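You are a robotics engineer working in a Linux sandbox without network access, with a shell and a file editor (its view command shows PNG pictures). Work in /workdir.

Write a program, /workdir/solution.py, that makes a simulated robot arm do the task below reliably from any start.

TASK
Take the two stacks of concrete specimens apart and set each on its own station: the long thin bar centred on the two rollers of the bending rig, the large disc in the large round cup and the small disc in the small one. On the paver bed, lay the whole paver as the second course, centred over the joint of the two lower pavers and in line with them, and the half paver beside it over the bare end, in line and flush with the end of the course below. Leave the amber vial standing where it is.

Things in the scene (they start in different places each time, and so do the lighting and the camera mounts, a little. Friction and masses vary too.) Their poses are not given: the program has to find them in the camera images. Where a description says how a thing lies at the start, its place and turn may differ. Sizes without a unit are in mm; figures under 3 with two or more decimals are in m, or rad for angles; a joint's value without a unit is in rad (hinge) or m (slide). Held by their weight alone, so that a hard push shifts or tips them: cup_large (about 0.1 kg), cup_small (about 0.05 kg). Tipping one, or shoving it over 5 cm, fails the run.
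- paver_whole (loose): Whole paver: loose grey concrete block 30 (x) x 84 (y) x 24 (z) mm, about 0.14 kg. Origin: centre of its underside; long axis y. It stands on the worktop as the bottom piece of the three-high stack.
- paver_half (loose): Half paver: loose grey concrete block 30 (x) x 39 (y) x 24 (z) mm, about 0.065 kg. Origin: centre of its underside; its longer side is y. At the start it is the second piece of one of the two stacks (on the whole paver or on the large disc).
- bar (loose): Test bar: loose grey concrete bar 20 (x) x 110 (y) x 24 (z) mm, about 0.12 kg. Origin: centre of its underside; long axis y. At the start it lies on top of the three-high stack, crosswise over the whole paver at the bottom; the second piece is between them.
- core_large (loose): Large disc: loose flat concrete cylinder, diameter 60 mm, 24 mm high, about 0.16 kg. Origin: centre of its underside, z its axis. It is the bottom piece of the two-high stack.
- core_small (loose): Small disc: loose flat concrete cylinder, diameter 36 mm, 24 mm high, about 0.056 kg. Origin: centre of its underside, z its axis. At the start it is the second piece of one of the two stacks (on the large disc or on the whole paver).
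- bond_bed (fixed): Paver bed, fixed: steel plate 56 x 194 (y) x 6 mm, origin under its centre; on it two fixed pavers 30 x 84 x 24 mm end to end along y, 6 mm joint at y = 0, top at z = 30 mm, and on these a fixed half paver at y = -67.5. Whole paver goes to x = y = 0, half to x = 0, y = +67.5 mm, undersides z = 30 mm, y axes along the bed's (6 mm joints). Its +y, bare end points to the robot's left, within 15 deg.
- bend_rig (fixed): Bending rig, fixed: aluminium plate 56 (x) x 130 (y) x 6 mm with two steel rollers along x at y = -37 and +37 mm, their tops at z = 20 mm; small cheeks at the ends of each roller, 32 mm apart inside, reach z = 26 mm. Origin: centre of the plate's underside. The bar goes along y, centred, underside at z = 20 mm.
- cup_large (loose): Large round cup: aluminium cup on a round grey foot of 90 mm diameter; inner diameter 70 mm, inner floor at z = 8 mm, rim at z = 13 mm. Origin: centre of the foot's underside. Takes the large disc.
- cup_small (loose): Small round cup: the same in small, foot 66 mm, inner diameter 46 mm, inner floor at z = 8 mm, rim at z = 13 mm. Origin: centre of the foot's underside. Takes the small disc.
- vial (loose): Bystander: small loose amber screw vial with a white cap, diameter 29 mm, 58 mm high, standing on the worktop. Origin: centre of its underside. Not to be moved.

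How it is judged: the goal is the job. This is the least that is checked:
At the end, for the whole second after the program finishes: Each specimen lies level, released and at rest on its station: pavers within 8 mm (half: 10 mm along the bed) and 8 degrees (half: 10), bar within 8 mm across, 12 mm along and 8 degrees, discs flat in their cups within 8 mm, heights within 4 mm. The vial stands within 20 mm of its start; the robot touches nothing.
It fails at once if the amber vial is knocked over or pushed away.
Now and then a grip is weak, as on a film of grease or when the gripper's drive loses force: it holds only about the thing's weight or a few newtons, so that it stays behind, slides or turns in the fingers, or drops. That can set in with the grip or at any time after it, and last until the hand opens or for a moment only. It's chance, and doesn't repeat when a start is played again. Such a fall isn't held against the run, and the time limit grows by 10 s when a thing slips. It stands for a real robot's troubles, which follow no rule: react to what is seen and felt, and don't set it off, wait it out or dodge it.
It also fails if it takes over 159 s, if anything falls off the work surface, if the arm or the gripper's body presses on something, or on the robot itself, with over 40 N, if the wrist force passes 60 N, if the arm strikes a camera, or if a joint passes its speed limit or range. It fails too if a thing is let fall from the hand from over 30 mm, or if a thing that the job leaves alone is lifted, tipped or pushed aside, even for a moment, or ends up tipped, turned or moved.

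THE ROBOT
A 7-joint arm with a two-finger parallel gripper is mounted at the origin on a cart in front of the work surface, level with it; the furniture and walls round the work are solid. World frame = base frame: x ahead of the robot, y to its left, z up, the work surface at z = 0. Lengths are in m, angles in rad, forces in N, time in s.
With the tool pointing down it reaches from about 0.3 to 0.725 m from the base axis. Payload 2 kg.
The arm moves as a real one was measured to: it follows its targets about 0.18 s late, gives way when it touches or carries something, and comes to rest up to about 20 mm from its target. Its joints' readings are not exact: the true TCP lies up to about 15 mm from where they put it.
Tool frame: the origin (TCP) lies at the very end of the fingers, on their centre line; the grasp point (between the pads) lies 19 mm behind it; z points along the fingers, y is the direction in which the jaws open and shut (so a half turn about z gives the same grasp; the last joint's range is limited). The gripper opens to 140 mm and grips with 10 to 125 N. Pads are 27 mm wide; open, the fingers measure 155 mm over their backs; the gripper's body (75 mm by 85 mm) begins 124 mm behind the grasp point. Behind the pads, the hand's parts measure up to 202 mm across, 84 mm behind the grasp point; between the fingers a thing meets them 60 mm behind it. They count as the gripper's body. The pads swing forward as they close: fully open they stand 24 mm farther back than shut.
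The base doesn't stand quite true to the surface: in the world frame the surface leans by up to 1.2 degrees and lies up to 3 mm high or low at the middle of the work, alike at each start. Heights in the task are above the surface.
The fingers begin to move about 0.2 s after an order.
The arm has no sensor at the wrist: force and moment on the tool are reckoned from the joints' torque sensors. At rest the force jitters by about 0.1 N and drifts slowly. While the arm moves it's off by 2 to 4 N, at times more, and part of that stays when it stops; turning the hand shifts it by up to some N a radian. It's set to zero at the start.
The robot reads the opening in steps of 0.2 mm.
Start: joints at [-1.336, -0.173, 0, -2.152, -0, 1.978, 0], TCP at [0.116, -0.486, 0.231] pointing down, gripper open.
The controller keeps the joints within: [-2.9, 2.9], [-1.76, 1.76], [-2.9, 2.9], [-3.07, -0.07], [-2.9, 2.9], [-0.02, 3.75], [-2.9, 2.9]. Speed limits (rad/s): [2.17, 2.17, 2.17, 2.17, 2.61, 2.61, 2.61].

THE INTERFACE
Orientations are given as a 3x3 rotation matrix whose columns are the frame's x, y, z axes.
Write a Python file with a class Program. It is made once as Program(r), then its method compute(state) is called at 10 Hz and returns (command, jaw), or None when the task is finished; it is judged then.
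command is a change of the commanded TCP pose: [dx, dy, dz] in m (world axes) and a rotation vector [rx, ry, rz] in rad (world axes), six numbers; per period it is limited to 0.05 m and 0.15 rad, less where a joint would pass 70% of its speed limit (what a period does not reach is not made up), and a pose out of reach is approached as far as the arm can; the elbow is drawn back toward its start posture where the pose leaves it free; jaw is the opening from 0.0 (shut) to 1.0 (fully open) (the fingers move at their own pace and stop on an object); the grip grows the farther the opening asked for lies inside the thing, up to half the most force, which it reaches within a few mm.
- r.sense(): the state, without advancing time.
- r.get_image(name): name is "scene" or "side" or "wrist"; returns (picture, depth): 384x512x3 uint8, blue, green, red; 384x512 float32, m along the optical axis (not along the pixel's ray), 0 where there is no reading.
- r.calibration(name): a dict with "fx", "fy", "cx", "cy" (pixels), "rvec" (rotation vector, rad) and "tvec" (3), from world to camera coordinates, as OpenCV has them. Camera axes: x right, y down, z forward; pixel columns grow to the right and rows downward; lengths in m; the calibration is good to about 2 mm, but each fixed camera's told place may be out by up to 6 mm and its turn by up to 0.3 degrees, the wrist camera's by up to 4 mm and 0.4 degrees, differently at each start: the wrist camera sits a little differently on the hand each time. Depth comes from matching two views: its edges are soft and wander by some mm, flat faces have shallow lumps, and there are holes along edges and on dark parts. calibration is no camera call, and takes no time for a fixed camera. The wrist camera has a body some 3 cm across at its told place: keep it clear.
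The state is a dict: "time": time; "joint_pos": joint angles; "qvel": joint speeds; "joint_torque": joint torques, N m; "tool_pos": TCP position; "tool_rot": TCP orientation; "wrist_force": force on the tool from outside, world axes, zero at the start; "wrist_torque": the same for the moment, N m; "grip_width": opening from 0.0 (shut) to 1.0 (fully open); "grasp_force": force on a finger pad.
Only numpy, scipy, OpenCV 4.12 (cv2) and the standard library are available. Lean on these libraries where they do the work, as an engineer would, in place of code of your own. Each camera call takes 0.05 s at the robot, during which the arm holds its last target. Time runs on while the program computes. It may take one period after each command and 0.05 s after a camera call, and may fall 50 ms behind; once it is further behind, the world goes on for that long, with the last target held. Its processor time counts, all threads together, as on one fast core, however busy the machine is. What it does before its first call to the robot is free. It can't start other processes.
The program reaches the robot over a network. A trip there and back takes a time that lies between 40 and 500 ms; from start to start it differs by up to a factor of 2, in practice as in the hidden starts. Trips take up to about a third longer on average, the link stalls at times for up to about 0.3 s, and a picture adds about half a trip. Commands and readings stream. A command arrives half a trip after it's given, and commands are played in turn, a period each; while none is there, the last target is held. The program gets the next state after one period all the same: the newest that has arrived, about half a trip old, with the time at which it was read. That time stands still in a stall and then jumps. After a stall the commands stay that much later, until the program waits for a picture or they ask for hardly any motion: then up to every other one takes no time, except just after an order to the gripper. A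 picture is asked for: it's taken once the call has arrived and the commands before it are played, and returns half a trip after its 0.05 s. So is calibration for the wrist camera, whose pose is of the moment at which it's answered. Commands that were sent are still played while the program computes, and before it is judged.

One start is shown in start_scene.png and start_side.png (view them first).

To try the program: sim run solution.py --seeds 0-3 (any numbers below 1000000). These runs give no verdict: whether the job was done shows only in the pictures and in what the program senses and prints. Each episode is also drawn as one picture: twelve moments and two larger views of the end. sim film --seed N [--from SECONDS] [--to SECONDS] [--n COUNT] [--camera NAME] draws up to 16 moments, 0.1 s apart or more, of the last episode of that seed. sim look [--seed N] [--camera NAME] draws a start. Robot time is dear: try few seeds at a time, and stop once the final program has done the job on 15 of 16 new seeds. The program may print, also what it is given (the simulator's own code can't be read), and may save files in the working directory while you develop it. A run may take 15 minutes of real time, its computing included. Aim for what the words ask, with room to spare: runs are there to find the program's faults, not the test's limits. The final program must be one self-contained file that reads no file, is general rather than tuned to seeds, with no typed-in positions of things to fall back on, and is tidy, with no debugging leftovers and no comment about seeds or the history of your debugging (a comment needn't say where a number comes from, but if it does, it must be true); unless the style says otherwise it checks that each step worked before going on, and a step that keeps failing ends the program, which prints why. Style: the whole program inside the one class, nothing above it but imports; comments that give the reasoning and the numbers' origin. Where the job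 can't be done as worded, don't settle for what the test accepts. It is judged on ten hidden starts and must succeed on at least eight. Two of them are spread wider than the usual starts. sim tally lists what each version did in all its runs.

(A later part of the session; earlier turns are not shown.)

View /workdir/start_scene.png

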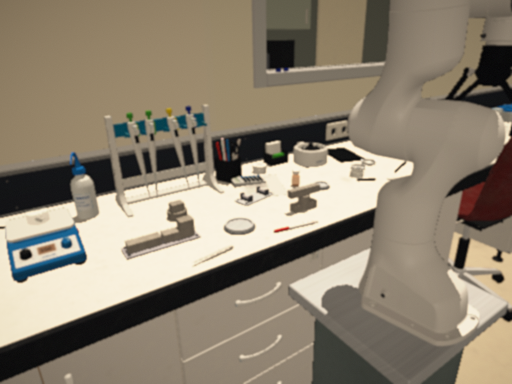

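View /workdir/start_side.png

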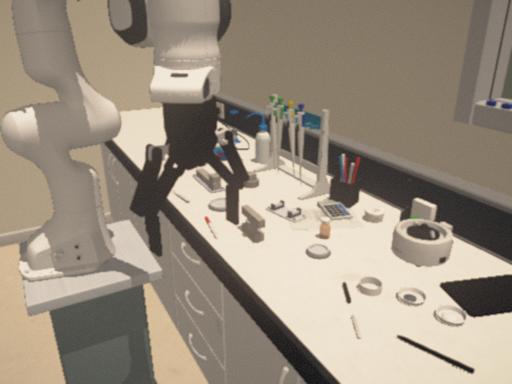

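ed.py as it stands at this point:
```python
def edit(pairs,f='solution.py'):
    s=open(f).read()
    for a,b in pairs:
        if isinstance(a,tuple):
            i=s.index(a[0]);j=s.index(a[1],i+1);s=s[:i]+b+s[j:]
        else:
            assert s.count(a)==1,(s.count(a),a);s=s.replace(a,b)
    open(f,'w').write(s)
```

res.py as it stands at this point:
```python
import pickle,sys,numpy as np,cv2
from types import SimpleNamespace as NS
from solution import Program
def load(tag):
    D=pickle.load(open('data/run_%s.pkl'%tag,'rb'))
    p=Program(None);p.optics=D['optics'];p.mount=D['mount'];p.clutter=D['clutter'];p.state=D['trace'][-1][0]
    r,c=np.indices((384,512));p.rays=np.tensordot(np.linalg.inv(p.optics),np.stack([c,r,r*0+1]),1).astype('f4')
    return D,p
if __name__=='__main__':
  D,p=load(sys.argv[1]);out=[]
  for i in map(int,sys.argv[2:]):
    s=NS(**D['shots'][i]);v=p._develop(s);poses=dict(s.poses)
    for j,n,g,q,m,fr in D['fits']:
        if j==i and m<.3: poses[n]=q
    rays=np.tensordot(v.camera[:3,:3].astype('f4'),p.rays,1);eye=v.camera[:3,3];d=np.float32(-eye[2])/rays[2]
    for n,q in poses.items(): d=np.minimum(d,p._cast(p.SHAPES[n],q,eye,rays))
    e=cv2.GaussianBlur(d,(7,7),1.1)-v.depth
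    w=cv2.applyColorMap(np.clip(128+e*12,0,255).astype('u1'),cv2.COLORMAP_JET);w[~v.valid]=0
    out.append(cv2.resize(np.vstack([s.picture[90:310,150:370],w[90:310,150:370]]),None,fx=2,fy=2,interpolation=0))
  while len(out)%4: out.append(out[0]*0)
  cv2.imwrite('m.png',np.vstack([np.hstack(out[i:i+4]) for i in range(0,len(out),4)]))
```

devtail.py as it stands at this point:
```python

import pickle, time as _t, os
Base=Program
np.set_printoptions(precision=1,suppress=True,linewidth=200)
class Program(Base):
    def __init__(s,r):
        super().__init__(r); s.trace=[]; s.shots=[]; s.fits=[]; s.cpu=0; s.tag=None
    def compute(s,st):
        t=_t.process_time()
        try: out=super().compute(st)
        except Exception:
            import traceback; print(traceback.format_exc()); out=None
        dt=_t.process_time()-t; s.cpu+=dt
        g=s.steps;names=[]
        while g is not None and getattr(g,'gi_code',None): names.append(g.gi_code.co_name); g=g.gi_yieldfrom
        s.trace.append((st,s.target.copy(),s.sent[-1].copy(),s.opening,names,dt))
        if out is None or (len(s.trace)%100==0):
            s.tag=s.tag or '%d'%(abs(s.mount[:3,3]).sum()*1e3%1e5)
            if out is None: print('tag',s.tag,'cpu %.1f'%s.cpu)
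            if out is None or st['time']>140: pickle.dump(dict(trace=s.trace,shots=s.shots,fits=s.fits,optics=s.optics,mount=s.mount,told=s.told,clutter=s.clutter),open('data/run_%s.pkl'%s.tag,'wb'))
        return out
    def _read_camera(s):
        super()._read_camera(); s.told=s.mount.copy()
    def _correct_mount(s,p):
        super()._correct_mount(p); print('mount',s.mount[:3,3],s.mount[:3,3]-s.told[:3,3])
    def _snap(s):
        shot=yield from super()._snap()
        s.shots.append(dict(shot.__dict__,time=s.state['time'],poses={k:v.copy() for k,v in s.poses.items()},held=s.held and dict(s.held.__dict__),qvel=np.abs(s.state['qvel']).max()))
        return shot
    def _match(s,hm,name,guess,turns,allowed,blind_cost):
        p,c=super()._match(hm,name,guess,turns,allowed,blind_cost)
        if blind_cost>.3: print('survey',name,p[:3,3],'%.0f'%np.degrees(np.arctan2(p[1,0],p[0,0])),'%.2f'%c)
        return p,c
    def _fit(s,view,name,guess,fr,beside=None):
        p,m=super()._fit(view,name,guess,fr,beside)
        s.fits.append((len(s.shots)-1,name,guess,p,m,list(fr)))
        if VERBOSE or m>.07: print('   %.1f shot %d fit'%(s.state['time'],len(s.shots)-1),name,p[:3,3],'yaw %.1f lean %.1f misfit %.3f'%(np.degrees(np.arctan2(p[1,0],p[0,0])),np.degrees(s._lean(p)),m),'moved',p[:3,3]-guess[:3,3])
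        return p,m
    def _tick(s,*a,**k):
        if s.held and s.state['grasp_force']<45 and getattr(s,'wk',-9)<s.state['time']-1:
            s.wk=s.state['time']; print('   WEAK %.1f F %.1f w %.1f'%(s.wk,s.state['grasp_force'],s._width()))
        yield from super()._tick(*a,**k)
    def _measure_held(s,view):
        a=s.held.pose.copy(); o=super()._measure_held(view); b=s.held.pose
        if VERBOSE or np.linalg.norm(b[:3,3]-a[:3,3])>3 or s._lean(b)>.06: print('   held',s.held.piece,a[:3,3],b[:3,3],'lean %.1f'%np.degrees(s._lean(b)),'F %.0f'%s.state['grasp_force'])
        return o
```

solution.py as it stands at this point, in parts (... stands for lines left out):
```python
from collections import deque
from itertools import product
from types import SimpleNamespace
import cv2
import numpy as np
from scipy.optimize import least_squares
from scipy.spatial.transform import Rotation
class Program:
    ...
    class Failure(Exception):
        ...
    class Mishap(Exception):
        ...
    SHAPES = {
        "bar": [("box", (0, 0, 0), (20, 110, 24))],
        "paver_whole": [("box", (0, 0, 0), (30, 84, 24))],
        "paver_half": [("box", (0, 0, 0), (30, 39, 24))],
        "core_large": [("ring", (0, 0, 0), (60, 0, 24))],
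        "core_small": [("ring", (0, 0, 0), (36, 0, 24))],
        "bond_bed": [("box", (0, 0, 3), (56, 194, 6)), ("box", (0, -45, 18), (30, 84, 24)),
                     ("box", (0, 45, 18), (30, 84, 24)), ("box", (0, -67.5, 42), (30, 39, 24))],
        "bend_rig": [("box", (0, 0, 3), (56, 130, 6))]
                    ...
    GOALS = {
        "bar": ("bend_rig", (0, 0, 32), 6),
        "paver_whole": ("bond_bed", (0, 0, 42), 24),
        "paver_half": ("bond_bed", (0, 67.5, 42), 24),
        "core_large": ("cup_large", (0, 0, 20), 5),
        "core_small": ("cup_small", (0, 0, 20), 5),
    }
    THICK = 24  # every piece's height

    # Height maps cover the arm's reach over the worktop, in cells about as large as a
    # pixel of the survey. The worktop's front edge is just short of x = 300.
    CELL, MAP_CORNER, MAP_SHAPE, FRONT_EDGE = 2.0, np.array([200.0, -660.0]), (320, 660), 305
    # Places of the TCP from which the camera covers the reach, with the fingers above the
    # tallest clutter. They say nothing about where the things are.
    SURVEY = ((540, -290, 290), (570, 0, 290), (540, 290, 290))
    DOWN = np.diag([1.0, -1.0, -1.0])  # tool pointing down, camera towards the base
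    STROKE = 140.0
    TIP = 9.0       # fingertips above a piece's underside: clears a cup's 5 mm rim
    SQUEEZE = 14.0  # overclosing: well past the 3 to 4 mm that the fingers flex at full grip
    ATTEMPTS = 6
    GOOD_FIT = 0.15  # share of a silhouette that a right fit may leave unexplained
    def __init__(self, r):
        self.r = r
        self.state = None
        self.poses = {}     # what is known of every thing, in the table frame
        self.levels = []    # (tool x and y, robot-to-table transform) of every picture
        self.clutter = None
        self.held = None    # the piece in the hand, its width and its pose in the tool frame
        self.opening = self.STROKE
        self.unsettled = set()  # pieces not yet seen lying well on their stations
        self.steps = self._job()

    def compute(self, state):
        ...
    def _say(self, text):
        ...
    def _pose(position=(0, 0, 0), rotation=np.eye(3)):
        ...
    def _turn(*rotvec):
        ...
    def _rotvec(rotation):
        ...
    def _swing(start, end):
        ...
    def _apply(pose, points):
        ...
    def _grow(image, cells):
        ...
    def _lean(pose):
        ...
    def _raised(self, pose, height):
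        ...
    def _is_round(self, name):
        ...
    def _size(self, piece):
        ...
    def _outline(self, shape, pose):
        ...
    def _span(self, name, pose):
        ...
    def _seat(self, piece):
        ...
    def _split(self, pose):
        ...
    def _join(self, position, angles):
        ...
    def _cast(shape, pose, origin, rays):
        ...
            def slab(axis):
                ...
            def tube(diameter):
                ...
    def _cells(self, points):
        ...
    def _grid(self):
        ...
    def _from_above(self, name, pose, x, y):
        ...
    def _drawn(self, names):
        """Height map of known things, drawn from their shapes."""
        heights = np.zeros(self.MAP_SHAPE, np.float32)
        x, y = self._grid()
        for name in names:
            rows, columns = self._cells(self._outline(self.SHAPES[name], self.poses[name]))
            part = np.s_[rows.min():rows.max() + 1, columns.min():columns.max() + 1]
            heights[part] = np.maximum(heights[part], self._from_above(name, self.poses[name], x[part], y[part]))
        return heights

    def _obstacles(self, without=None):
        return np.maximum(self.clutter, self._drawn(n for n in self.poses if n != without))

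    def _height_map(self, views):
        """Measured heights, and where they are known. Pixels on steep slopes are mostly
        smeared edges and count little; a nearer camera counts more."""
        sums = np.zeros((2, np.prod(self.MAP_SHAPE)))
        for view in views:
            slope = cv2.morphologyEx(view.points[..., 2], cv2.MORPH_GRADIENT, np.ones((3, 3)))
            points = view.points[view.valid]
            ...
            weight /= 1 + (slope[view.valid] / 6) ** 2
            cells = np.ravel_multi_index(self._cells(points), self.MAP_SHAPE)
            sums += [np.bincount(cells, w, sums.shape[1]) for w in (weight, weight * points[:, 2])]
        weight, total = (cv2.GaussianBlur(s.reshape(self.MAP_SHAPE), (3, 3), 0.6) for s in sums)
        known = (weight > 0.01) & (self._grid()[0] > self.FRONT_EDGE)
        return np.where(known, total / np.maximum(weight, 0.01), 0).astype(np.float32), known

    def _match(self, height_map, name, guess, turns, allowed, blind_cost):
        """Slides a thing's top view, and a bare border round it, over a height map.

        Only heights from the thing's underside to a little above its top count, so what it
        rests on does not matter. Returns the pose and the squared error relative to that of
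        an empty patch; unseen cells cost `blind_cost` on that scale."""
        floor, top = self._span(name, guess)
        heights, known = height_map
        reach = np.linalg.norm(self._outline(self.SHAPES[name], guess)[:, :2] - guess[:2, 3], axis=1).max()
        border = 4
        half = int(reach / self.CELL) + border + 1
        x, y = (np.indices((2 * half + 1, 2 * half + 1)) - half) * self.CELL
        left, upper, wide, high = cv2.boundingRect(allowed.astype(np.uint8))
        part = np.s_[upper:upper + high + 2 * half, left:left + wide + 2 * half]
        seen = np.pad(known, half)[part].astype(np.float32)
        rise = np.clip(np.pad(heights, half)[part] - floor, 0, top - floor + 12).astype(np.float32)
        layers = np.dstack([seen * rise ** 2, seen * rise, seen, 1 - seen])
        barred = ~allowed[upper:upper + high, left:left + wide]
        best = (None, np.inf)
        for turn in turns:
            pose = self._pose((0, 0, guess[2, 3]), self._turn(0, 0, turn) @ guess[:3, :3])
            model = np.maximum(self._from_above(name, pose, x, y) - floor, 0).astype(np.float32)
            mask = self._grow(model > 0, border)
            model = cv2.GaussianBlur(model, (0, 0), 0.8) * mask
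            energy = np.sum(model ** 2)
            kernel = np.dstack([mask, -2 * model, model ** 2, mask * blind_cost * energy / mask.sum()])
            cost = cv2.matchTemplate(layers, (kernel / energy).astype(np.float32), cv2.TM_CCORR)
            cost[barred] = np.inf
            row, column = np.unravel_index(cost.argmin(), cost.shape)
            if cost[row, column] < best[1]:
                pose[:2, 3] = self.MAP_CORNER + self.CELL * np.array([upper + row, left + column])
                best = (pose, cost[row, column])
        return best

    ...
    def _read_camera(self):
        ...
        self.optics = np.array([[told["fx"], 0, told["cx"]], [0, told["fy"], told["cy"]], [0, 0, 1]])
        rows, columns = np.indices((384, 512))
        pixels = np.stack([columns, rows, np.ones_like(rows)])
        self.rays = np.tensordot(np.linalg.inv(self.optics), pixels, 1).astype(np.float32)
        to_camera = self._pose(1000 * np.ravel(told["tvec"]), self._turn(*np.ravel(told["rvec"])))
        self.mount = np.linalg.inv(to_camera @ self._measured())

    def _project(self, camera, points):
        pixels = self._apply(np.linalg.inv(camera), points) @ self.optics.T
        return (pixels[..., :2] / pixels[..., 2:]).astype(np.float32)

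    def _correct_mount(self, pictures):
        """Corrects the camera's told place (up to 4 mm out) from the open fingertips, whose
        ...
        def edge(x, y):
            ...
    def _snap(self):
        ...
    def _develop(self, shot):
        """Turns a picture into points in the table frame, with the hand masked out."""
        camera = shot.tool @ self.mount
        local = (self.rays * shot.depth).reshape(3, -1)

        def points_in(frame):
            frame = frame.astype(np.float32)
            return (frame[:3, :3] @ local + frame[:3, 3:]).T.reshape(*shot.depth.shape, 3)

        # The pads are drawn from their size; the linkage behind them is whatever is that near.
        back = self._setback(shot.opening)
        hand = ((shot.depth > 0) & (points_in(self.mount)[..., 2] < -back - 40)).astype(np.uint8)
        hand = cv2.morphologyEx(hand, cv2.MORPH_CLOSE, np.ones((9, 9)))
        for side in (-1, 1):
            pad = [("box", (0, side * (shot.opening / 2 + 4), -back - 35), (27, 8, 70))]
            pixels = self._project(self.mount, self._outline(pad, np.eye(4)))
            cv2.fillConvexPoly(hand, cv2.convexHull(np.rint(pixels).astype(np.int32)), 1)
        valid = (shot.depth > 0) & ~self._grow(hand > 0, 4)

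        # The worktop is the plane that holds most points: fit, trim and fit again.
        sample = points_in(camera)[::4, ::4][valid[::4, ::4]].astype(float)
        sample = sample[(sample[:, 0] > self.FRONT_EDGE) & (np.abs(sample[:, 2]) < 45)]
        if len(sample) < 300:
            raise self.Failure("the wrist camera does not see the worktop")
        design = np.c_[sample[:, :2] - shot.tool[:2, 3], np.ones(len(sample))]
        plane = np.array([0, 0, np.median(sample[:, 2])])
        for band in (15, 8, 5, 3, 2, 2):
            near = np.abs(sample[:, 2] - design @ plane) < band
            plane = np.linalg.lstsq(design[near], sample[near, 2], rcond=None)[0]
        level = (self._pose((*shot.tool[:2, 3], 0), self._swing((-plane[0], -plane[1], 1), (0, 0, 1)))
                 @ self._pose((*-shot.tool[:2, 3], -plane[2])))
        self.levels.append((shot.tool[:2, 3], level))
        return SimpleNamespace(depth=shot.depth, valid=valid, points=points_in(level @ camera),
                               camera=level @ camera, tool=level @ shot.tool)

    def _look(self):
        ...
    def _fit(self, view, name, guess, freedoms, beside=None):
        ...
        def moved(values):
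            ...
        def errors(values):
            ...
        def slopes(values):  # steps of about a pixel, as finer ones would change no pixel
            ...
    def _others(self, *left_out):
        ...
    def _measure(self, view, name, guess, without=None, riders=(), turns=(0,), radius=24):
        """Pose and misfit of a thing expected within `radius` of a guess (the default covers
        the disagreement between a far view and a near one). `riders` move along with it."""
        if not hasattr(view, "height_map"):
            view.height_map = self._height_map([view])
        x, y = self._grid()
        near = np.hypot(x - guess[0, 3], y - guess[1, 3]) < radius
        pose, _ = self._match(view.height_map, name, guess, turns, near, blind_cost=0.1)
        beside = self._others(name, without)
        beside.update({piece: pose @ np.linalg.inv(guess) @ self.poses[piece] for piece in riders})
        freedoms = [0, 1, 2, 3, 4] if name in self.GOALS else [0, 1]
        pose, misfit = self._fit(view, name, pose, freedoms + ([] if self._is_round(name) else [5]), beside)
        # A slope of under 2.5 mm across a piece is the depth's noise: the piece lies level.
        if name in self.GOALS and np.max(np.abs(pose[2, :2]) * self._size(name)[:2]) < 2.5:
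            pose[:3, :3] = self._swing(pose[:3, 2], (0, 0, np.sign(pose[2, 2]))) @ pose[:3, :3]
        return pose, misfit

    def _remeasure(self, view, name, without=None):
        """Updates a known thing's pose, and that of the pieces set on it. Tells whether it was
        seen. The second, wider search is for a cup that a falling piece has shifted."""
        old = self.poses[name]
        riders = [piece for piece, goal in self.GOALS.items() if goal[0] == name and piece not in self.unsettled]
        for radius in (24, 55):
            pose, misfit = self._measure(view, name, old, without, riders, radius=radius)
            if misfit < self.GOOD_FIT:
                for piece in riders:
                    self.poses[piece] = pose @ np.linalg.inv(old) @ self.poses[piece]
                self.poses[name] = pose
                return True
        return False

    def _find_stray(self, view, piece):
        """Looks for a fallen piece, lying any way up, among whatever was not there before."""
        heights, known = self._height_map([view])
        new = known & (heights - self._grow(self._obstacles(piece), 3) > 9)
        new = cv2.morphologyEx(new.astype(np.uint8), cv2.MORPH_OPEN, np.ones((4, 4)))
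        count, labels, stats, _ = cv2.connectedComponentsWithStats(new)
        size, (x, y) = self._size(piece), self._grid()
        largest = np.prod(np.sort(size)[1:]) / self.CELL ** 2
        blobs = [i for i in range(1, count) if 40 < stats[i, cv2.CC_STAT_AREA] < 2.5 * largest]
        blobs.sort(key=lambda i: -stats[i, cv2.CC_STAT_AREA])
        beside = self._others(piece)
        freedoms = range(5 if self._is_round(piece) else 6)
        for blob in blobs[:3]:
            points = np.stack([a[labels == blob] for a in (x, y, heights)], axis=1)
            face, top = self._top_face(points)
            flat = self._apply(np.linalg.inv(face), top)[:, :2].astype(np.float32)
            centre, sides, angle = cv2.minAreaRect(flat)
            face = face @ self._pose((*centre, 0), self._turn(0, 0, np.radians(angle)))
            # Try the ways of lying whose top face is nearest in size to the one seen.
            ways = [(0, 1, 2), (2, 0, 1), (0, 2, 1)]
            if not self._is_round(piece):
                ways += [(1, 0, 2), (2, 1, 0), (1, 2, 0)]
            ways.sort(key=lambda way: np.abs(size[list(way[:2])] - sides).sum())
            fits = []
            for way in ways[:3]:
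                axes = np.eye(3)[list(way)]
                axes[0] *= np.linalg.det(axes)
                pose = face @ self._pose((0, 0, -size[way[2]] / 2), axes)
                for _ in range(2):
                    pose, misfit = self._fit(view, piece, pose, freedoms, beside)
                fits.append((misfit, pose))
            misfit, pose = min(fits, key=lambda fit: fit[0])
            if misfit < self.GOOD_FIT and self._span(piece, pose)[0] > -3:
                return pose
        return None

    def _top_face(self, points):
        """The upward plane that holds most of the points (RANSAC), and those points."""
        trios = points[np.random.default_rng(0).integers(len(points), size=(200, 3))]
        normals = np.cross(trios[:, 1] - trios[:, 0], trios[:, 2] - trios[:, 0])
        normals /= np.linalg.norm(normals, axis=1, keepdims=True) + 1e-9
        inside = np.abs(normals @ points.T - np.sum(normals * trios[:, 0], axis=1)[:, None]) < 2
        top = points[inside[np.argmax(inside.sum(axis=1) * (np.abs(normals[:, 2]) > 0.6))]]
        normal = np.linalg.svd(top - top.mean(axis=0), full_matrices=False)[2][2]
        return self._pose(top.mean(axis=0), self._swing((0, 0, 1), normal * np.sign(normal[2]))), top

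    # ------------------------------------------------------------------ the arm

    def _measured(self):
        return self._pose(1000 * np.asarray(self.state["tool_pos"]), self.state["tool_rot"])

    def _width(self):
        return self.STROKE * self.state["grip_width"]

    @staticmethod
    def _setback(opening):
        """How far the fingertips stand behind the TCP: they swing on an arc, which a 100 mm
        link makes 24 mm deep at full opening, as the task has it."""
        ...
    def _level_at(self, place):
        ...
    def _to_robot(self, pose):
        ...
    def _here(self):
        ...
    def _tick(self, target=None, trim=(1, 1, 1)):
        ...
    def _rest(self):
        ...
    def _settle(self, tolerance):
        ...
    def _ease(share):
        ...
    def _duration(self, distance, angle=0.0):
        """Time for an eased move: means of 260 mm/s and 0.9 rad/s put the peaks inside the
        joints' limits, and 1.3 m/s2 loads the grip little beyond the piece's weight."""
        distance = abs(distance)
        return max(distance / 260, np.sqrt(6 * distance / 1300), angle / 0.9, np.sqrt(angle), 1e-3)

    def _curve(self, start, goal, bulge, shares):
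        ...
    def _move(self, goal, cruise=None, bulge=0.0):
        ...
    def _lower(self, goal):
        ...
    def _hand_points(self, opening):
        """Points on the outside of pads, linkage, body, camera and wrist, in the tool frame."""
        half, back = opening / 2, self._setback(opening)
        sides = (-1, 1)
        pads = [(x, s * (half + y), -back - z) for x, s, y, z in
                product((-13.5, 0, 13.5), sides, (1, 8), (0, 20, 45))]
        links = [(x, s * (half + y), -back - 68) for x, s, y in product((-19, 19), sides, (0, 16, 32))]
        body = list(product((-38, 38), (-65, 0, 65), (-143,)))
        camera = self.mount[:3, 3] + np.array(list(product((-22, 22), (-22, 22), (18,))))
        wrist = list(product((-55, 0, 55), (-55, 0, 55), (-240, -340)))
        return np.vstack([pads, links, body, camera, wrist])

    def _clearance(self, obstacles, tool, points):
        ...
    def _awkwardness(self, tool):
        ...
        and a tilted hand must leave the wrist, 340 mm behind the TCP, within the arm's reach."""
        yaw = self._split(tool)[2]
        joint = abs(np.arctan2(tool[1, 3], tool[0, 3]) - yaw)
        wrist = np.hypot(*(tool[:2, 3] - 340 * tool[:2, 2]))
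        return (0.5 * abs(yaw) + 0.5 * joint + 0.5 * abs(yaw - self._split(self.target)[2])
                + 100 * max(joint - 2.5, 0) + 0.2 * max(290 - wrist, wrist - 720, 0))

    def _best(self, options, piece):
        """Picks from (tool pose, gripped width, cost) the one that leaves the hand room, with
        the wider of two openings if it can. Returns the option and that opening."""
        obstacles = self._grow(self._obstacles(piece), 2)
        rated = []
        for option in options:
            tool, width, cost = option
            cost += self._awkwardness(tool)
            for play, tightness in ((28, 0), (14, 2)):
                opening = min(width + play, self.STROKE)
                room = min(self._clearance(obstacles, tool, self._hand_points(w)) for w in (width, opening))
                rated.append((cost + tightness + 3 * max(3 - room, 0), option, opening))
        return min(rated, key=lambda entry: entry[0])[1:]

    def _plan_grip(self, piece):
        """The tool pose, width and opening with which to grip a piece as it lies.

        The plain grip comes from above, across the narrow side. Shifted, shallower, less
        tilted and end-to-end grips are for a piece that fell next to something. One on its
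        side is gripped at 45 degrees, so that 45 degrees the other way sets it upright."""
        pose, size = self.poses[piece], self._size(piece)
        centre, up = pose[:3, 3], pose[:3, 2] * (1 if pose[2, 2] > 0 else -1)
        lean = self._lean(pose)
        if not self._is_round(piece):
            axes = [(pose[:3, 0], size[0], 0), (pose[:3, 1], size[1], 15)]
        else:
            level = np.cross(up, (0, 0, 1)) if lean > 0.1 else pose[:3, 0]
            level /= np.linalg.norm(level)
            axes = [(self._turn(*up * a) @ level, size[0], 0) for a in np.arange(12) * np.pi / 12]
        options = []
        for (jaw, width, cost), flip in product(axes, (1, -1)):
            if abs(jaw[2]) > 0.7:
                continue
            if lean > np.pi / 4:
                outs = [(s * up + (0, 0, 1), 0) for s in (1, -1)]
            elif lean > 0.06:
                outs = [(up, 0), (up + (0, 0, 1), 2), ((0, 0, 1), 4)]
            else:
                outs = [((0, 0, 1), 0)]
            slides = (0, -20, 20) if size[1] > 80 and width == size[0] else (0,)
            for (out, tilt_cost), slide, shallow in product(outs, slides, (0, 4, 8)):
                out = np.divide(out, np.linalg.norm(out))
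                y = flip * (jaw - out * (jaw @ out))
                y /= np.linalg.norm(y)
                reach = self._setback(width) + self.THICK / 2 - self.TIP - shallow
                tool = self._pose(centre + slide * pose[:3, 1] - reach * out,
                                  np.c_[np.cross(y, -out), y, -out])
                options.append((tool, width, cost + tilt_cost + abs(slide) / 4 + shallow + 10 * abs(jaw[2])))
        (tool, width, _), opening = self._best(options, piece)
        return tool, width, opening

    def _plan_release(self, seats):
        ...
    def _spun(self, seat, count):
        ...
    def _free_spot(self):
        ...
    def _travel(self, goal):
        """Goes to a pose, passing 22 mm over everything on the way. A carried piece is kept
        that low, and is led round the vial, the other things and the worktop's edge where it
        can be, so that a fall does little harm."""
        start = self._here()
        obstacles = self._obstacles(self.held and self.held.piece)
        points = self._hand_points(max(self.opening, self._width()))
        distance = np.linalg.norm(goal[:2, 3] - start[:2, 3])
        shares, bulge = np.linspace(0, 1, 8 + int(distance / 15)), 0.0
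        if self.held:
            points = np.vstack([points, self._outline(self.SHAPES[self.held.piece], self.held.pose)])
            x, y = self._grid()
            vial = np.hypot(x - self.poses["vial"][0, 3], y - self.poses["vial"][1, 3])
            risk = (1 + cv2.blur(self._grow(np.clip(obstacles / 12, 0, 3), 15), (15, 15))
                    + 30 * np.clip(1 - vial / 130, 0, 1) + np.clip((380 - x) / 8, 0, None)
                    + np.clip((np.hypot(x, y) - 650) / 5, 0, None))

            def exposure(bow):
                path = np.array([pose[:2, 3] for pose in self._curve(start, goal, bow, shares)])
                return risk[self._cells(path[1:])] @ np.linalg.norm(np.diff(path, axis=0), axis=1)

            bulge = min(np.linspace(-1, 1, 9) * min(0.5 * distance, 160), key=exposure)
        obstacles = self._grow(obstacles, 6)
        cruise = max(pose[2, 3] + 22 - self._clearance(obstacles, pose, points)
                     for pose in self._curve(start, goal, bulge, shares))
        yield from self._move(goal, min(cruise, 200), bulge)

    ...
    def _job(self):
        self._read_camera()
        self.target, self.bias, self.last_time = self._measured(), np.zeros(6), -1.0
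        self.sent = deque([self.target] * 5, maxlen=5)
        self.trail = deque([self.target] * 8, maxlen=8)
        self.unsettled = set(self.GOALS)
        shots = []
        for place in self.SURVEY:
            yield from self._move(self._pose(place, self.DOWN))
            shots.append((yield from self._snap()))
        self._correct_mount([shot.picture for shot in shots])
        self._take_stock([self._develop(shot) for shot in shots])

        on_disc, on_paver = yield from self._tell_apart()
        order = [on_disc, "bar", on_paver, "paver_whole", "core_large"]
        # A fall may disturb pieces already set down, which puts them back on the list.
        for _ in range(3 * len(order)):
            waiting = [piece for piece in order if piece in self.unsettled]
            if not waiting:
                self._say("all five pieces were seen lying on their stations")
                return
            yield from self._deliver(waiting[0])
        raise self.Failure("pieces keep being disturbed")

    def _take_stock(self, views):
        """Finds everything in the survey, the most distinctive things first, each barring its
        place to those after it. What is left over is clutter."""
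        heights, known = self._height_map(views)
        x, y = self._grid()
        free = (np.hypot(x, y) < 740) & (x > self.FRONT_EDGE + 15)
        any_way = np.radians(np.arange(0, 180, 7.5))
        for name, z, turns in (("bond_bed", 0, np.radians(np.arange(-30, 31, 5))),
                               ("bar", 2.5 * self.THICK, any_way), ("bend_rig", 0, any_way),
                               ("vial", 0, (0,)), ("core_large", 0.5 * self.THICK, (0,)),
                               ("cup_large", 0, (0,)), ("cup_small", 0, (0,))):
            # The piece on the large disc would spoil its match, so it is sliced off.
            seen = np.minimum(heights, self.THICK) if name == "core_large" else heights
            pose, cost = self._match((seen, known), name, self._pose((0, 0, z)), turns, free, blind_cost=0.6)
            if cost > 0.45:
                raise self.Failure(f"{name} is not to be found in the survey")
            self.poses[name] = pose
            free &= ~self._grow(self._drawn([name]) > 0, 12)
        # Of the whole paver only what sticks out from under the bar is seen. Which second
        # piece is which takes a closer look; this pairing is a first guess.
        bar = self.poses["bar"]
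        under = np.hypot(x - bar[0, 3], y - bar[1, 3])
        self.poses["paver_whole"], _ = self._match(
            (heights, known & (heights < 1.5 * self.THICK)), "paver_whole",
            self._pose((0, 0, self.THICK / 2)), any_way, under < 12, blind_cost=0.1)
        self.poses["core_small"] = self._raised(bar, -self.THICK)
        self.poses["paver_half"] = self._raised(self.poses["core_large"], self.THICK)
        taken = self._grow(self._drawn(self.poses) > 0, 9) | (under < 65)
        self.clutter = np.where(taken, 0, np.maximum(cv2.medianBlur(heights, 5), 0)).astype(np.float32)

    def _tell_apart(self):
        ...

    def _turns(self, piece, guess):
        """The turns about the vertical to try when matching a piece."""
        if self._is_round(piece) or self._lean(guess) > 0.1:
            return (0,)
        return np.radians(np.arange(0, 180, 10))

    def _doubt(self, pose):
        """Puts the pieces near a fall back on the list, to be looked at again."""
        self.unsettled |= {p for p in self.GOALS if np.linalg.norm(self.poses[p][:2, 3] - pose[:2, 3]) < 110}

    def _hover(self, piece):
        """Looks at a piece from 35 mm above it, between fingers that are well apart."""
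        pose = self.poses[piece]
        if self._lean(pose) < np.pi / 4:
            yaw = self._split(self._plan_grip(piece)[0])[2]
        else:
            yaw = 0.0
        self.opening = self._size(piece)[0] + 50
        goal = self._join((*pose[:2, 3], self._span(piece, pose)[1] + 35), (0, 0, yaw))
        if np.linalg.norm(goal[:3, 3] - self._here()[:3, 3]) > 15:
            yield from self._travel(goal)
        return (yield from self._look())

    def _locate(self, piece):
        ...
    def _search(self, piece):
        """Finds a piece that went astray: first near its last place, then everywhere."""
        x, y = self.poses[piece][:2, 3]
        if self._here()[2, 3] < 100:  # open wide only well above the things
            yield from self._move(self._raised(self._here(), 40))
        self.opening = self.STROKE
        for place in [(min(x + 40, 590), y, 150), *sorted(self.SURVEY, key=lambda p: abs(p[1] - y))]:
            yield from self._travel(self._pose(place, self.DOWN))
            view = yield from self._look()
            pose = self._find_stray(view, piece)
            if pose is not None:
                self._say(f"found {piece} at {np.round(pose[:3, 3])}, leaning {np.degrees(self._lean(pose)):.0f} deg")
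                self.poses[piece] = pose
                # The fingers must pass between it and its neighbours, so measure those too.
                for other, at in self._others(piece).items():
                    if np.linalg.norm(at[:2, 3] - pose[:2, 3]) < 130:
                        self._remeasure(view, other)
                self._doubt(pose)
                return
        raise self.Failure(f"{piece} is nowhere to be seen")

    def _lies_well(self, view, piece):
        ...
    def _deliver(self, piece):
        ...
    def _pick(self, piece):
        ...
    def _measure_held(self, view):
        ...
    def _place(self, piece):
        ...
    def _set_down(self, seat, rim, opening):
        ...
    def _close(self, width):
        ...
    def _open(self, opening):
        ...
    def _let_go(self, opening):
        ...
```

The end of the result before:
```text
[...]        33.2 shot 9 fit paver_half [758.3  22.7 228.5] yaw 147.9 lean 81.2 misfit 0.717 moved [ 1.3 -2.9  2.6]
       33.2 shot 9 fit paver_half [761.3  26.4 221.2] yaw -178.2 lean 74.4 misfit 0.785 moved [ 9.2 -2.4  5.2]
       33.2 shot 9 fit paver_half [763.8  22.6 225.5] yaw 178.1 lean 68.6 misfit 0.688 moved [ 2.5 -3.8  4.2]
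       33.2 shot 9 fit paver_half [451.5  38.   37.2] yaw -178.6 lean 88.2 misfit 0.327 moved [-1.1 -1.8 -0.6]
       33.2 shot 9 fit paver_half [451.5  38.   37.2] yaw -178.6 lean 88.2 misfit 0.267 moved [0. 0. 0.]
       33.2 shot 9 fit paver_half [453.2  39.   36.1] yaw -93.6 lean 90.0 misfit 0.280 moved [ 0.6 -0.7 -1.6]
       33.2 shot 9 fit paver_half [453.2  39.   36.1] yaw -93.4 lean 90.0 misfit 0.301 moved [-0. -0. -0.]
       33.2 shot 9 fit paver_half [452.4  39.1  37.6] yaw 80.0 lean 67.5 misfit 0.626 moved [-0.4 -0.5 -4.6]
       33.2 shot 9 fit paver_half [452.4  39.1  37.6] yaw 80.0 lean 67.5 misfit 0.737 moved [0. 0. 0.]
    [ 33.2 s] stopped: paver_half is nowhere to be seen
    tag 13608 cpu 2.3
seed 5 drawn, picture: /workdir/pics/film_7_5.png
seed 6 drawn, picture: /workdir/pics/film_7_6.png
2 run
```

```bash
cd /workdir; cat > pic.py <<'E'
import sys,pickle,cv2,numpy as np
o=[]
for a in sys.argv[1:]:
    t,i=a.split(':');o.append(cv2.resize(pickle.load(open('data/run_%s.pkl'%t,'rb'))['shots'][int(i)]['picture'],None,fx=1.2,fy=1.2))
while len(o)%3:o.append(o[0]*0)
cv2.imwrite('m.png',np.vstack([np.hstack(o[i:i+3]) for i in range(0,len(o),3)]))
E
python3 pic.py 14919:19 14919:20 14919:22 13608:5 13608:6 13608:8; sim film --seed 6 --from 20.6 --to 22.1 --n 16 --camera wrist
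```

View /workdir/m.png

```text
picture: /workdir/pics/part_0_6.png
```

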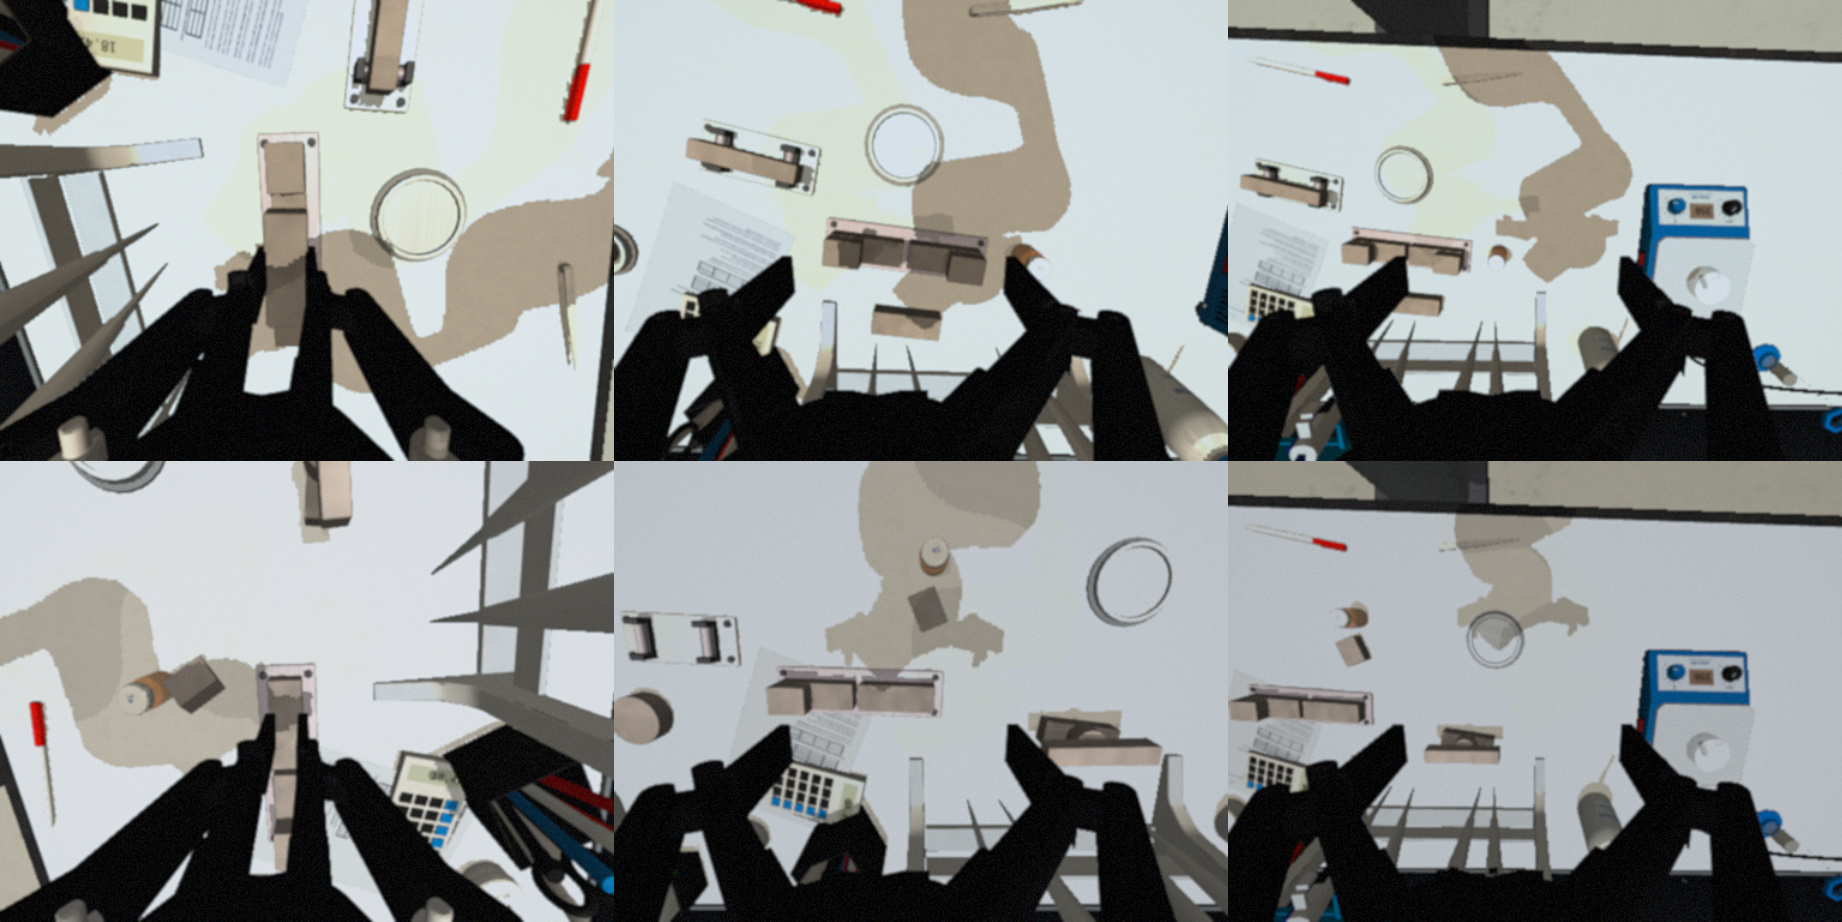

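```bash
cd /workdir; python3 - <<'E'
from ed import edit
edit([
(('    def _find_stray','    def _top_face'),'''    def _find_stray(self, view, piece):
        """Looks for a fallen piece among whatever was not there before, nearest first."""
        heights, known = self._seen_heights(view)
        x, y = self._grid()
        new = known & (heights - self._grow(self._obstacles(piece), 3) > 9) & (np.hypot(x, y) < 780)
        new = cv2.morphologyEx((new & (heights < self.TALL)).astype(np.uint8), cv2.MORPH_OPEN, np.ones((4, 4)))
        count, labels = cv2.connectedComponents(new)
        blobs = [np.stack([a[labels == i] for a in (x, y, heights)], axis=1) for i in range(1, count)]
        # Even a piece on end shows 400 mm2; less than a third of that is noise.
        blobs = [points for points in blobs if len(points) * self.CELL ** 2 > 130]
        blobs.sort(key=lambda points: np.linalg.norm(points.mean(axis=0) - self.poses[piece][:3, 3]))
        for points in blobs[:4]:
            fits = []
            for guess in self._ways_to_lie(view, piece, points):
                pose, misfit = self._fit_piece(view, piece, guess, self._others(piece))
                if misfit < 4 * self.GOOD_FIT:
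                    pose, misfit = self._fit_piece(view, piece, pose, self._others(piece))
                if self._span(piece, pose)[0] > -2.5:  # not sunk into the worktop
                    fits.append((misfit, pose))
                    if misfit < self.GOOD_FIT / 5:
                        break
            misfit, pose = min(fits, key=lambda fit: fit[0], default=(np.inf, None))
            if misfit < 1.5 * self.GOOD_FIT:  # lenient, as a closer look follows
                return pose
        return None

    def _ways_to_lie(self, view, piece, points):
        """Guesses at the pose of a piece seen as these points: level on each of its faces,
        then, in case it leans on something, with each face along the plane seen best."""
        size, is_round = self._size(piece), self._is_round(piece)
        ways = [(0, 1, 2), (2, 0, 1)] + ([] if is_round else [(0, 2, 1)])
        x, y = self._grid()
        near = np.hypot(x - points[:, 0].mean(), y - points[:, 1].mean()) < size.max() / 3 + 8
        top = np.percentile(points[:, 2], 90)

        def axes(way):  # puts the piece's axes way[0], way[1] and way[2] along x, y and z
            rotation = np.eye(3)[list(way)]
            rotation[0] *= np.linalg.det(rotation)
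            return rotation

        for way in ways:
            if top - size[way[2]] > -5:
                guess = self._pose((0, 0, max(top - size[way[2]], 0) + size[way[2]] / 2), axes(way))
                yield self._match(self._seen_heights(view), piece, guess, self.ANY_TURN, near, blind_cost=0.3)[0]
        face, on_face = self._top_face(points)
        centre, sides, angle = cv2.minAreaRect(self._apply(np.linalg.inv(face), on_face)[:, :2].astype(np.float32))
        face = face @ self._pose((*centre, 0), self._turn(0, 0, np.radians(angle)))
        for way in ways:
            if (size[way[0]] > size[way[1]]) != (sides[0] > sides[1]):
                way = (way[1], way[0], way[2])
            yield face @ self._pose((0, 0, -size[way[2]] / 2), axes(way))

'''),
(('        if not hasattr(view','    def _remeasure'),'''        x, y = self._grid()
        near = np.hypot(x - guess[0, 3], y - guess[1, 3]) < radius
        pose, _ = self._match(self._seen_heights(view), name, guess, turns, near, blind_cost=0.1)
        beside = self._others(name, without)
        beside.update({piece: pose @ np.linalg.inv(guess) @ self.poses[piece] for piece in riders})
        if name in self.GOALS:
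            return self._fit_piece(view, name, pose, beside)
        return self._fit(view, name, pose, (0, 1) if self._is_round(name) else (0, 1, 5), beside)

    def _fit_piece(self, view, piece, guess, beside):
        """Fits a loose piece. A slope of under 2 mm across it is the depth's noise."""
        pose, misfit = self._fit(view, piece, guess, range(5 if self._is_round(piece) else 6), beside)
        if np.max(np.abs(pose[2, :2]) * self._size(piece)[:2]) < 2:
            pose[:3, :3] = self._swing(pose[:3, 2], (0, 0, np.sign(pose[2, 2]))) @ pose[:3, :3]
        return pose, misfit

'''),
('''    def _match(self''','''    def _seen_heights(self, view):
        if view.height_map is None:
            view.height_map = self._height_map([view])
        return view.height_map

    def _tall_things(self):
        """Height map of the clutter that the wrist camera cannot overlook, from a fixed camera.
        Taken at the start, while the arm is out of the way."""
        _, depth = self.r.get_image("scene")
        optics, camera = self._calibration("scene")
        sharp = cv2.morphologyEx(depth, cv2.MORPH_GRADIENT, np.ones((3, 3))) < 0.03  # no smeared edges
        points = self._apply(camera, (self._pixel_rays(optics) * depth * 1000)[:, sharp & (depth > 0)].T)
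        points = points[(points[:, 0] > self.FRONT_EDGE) & (points[:, 2] > self.TALL) & (points[:, 2] < 500)]
        heights = np.zeros(self.MAP_SHAPE, np.float32)
        np.maximum.at(heights, self._cells(points), points[:, 2])
        return self._grow(heights, 2)

    def _match(self'''),
(('    def _read_camera','    def _project'),'''    def _calibration(self, name):
        """A camera's matrix and its told pose."""
        told = self.r.calibration(name)
        optics = np.array([[told["fx"], 0, told["cx"]], [0, told["fy"], told["cy"]], [0, 0, 1]])
        to_camera = self._pose(1000 * np.ravel(told["tvec"]), self._turn(*np.ravel(told["rvec"])))
        return optics, np.linalg.inv(to_camera)

    @staticmethod
    def _pixel_rays(optics):
        rows, columns = np.indices((384, 512))
        pixels = np.stack([columns, rows, np.ones_like(rows)])
        return np.tensordot(np.linalg.inv(optics), pixels, 1).astype(np.float32)

    def _read_camera(self):
        """The wrist camera's optics, and its told pose on the hand."""
        self.optics, camera = self._calibration("wrist")
        self.state = self.r.sense()
        self.rays = self._pixel_rays(self.optics)
        self.mount = np.linalg.inv(self._measured()) @ camera

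'''),
('camera=level @ camera, tool=level @ shot.tool)','camera=level @ camera, tool=level @ shot.tool, height_map=None)'),
('''    THICK = 24  # every piece's height
''','''    THICK = 24  # every piece's height
    TALL = 110  # more than a stack or a bar on end: clutter to keep away from, not to pass over
    ANY_TURN = np.radians(np.arange(0, 180, 7.5))
'''),
('''        self._read_camera()
        self.target''','''        self.clutter = self._tall_things()
        self._read_camera()
        self.target'''),
('''        any_way = np.radians(np.arange(0, 180, 7.5))
''',''),
('("bar", 2.5 * self.THICK, any_way), ("bend_rig", 0, any_way)','("bar", 2.5 * self.THICK, self.ANY_TURN), ("bend_rig", 0, self.ANY_TURN)'),
('any_way, under','self.ANY_TURN, under'),
('''        self.clutter = np.where(taken, 0, np.maximum(cv2.medianBlur(heights, 5), 0)).astype(np.float32)''',
'''        self.clutter = np.maximum(self.clutter, cv2.medianBlur(heights, 5) * ~taken)'''),
(('        if self._is_round(piece) or self._lean(guess) > 0.1','    def _doubt'),'''        return (0,) if self._is_round(piece) or self._lean(guess) > 0.1 else self.ANY_TURN

'''),
(('    def _hover','        if np.linalg.norm(goal[:3, 3] - self._here'),'''    def _hover(self, piece):
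        """Looks at a piece from 50 mm above its grip, between fingers that are well apart."""
        tool, width, _ = self._plan_grip(piece)
        self.opening = min(width + 50, self.STROKE)
        goal = self._raised(tool, 50)
        room = self._clearance(self._hurdles(), goal, self._hand_points(self.opening))
        goal = self._raised(goal, max(5 - room, 0))
'''),
('''    def _best(self''','''    def _hurdles(self):
        """What the hand passes over, widened by the 12 mm that it may stray on the way."""
        obstacles = self._obstacles(self.held and self.held.piece)
        return self._grow(obstacles * (obstacles < self.TALL), 6)

    def _best(self'''),
('''        obstacles = self._grow(obstacles, 6)
        cruise = max(pose[2, 3] + 22 - self._clearance(obstacles, pose, points)''','''        hurdles = self._hurdles()
        cruise = max(pose[2, 3] + 22 - self._clearance(hurdles, pose, points)'''),
('min(cruise, 200), bulge','cruise, bulge'),
('''        obstacles = self._obstacles(self.held and self.held.piece)
        points = self._hand''','''        points = self._hand'''),
('np.clip(obstacles / 12, 0, 3), 15)','np.clip(self._obstacles(self.held.piece) / 12, 0, 3), 15)'),
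('''        wrist = list(product((-55, 0, 55), (-55, 0, 55), (-240, -340)))''','''        wrist = [(48 * np.cos(a), 48 * np.sin(a), z) for a, z in product(np.arange(12) * np.pi / 6, (-240, -340))]'''),
('''                rated.append((cost + tightness + 3 * max(3 - room, 0), option, opening))''','''                rated.append((cost + tightness + np.interp(room, (-200, -7, 3), (50, 30, 0)), option, opening))'''),
('''            else:
                outs = [((0, 0, 1), 0)]
''','''            else:
                outs = [((0, 0, 1), 0)]
            if lean <= np.pi / 4 and piece in self.fallen:  # wrist drawn back, for one that fell by the wall
                outs.append((np.r_[-0.45 * centre[:2] / np.hypot(*centre[:2]), 1], 6))
'''),
('''        self.steps = self._job()''','''        self.fallen = set()     # pieces that have been searched for
        self.steps = self._job()'''),
('''        return max(distance / 260,''','''        return max(distance / (180 if self.held else 260),'''),
('''        """Time for an eased move: means of 260 mm/s and 0.9 rad/s put the peaks inside the
        joints' limits, and 1.3 m/s2 loads the grip little beyond the piece's weight."""''',
'''        """Time for an eased move. Means of 260 mm/s and 0.9 rad/s keep the peaks inside the
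        joints' limits. A piece is carried more slowly, so that it is not thrown if it slips,
        and 1.3 m/s2 adds little to its weight."""'''),
(('        x, y = self.poses[piece][:2, 3]\n        if self._here','        raise self.Failure(f"{piece} is nowhere'),'''        x, y = self.poses[piece][:2, 3]
        self.fallen.add(piece)
        if self._here()[2, 3] < 100:  # open wide only well above the things
            yield from self._move(self._raised(self._here(), 40))
        self.opening = self.STROKE
        for place in [(min(x + 40, 590), y, 150), *sorted(self.SURVEY, key=lambda p: abs(p[1] - y))]:
            yield from self._travel(self._pose(place, self.DOWN))
            view = yield from self._look()
            # It may have shifted its neighbours, and the fingers must pass between it and them.
            for other, at in self._others(piece).items():
                if np.hypot(at[0, 3] - x, at[1, 3] - y) < 170:
                    self._remeasure(view, other, without=piece)
            pose = self._find_stray(view, piece)
            if pose is not None:
                self._say(f"found {piece} at {np.round(pose[:3, 3])}, leaning {np.degrees(self._lean(pose)):.0f} deg")
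                self.poses[piece] = pose
                self._doubt(pose)
                return
'''),
])
edit([("if VERBOSE or m>.07:","import sys; fn=[sys._getframe(k).f_code.co_name for k in (1,2)]\n        if VERBOSE or (m>.07 and '_find_stray' not in fn):")],'devtail.py')
E
cat > stray.py <<'E'
import sys,numpy as np,cv2,time,solution
from res import *
np.set_printoptions(precision=1,suppress=True,linewidth=250)
for a in sys.argv[1:]:
    t,i,n=a.split(':');D,p=load(t);s=D['shots'][int(i)];p.poses={k:v.copy() for k,v in s['poses'].items()};p.unsettled=set(p.GOALS)
    v=p._develop(NS(**s));t0=time.process_time();x,y=p.poses[n][:2,3]
    for o,at in p._others(n).items():
        if np.hypot(at[0,3]-x,at[1,3]-y)<170: print('  ',o,p._remeasure(v,o,without=n),p.poses[o][:3,3]-at[:3,3])
    f=p._fit_piece
    def g(*a):
        q,m=f(*a);print('     ',q[:3,3],'%.0f %.3f'%(np.degrees(p._lean(q)),m));return q,m
    p._fit_piece=g
    q=p._find_stray(v,n);print(a,None if q is None else (q[:3,3],np.degrees(p._lean(q))),time.process_time()-t0)
E
python3 stray.py 14919:9:bar 14919:14:paver_half 14919:20:paver_whole 14919:21:paver_whole 13608:6:paver_half 13608:8:paver_half
```

```text
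   bend_rig True [0.5 4.8 0. ]
   cup_large True [-0.9  3.2  0. ]
      [443.8  -1.6  11.8] 0 0.012
      [443.7  -1.6  11.8] 0 0.008
14919:9:bar (array([443.7,  -1.6,  11.8]), np.float64(0.0)) 0.46083123700000006
   bond_bed True [-0.   8.4  0. ]
   vial True [-2.5  5.8  0. ]
   cup_large True [0.9 2.7 0. ]
   paver_whole True [-2.3 -2.1 -0.3]
      [544.4 149.1  13.7] 5 0.004
      [544.4 149.   13.7] 5 0.005
14919:14:paver_half (array([544.4, 149. ,  13.7]), np.float64(5.153554412981458)) 0.47677871000000005
   bond_bed True [ 0.3 -2.3  0. ]
   vial True [ 1.1 -4.3  0. ]
   cup_large True [-0.9 -1.3  0. ]
   paver_half True [ 0.2 -1.8 -0.2]
      [704.3 118.5  11.6] 0 0.021
      [704.3 118.5  11.6] 0 0.021
14919:20:paver_whole (array([704.3, 118.5,  11.6]), np.float64(8.537736462515939e-07)) 0.44179987099999973
   bond_bed True [-0.  -7.5  0. ]
   vial True [-0.1 -8.8  0. ]
   cup_large True [-1.5 -6.4  0. ]
   paver_half True [ 0.4 -6.7  0.2]
      [704.7 112.5  11.7] 0 0.023
      [704.7 112.4  11.7] 0 0.006
14919:21:paver_whole (array([704.7, 112.4,  11.7]), np.float64(1.2074182697257333e-06)) 0.4624006239999998
   bond_bed True [ 0.4 -0.5  0. ]
   vial False [0. 0. 0.]
      [506.5  38.9  11.2] 5 0.396
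      [506.5  38.9  11.2] 4 0.423
      [509.3  39.7  10.7] 4 0.446
      [509.4  38.9  10.8] 0 0.639
      [514.4  40.2   4.6] 76 0.265
      [514.3  40.3   4.6] 76 0.454
      [514.4  40.2   4.6] 76 0.265
      [514.3  40.3   4.6] 76 0.454
      [455.3  45.8  37.4] 66 0.243
      [455.7  46.2  36.6] 77 0.493
      [454.8  46.9  37.1] 89 0.381
      [457.5  47.   37.2] 87 0.343
      [454.8  46.9  37.1] 89 0.381
      [457.5  47.   37.2] 87 0.343
      [455.1  47.   37.5] 11 0.684
      [457.3  46.7  37.7] 89 0.445
      [457.3  46.7  37.7] 89 0.446
      [457.3  46.7  37.7] 89 0.445
      [457.3  46.7  37.7] 89 0.446
13608:6:paver_half None 0.7011917710000004
   bond_bed True [ 4.3 -0.   0. ]
   vial False [0. 0. 0.]
      [510.1  41.2  11.7] 0 0.514
      [510.2  41.3  11.8] 0 0.509
      [510.2  41.3  11.7] 0 0.460
      [510.2  41.3  11.7] 0 0.509
      [515.4  43.6   5.3] 89 0.701
      [515.4  43.6   5.3] 89 0.701
      [462.3  42.7  38.2] 50 0.312
      [463.5  43.8  38. ] 50 0.824
      [461.4  47.8  35.5] 88 0.508
      [461.6  47.9  35.7] 89 0.509
      [461.4  47.8  35.5] 88 0.508
      [461.6  47.9  35.7] 89 0.509
      [462.2  42.3  38.9] 54 0.359
      [462.5  43.1  38. ] 54 1.022
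      [461.6  48.1  36.5] 84 0.541
      [461.6  48.2  36.3] 84 0.589
      [461.6  48.1  36.5] 84 0.541
      [461.6  48.2  36.3] 84 0.589
13608:8:paver_half None 0.5432794759999995
```

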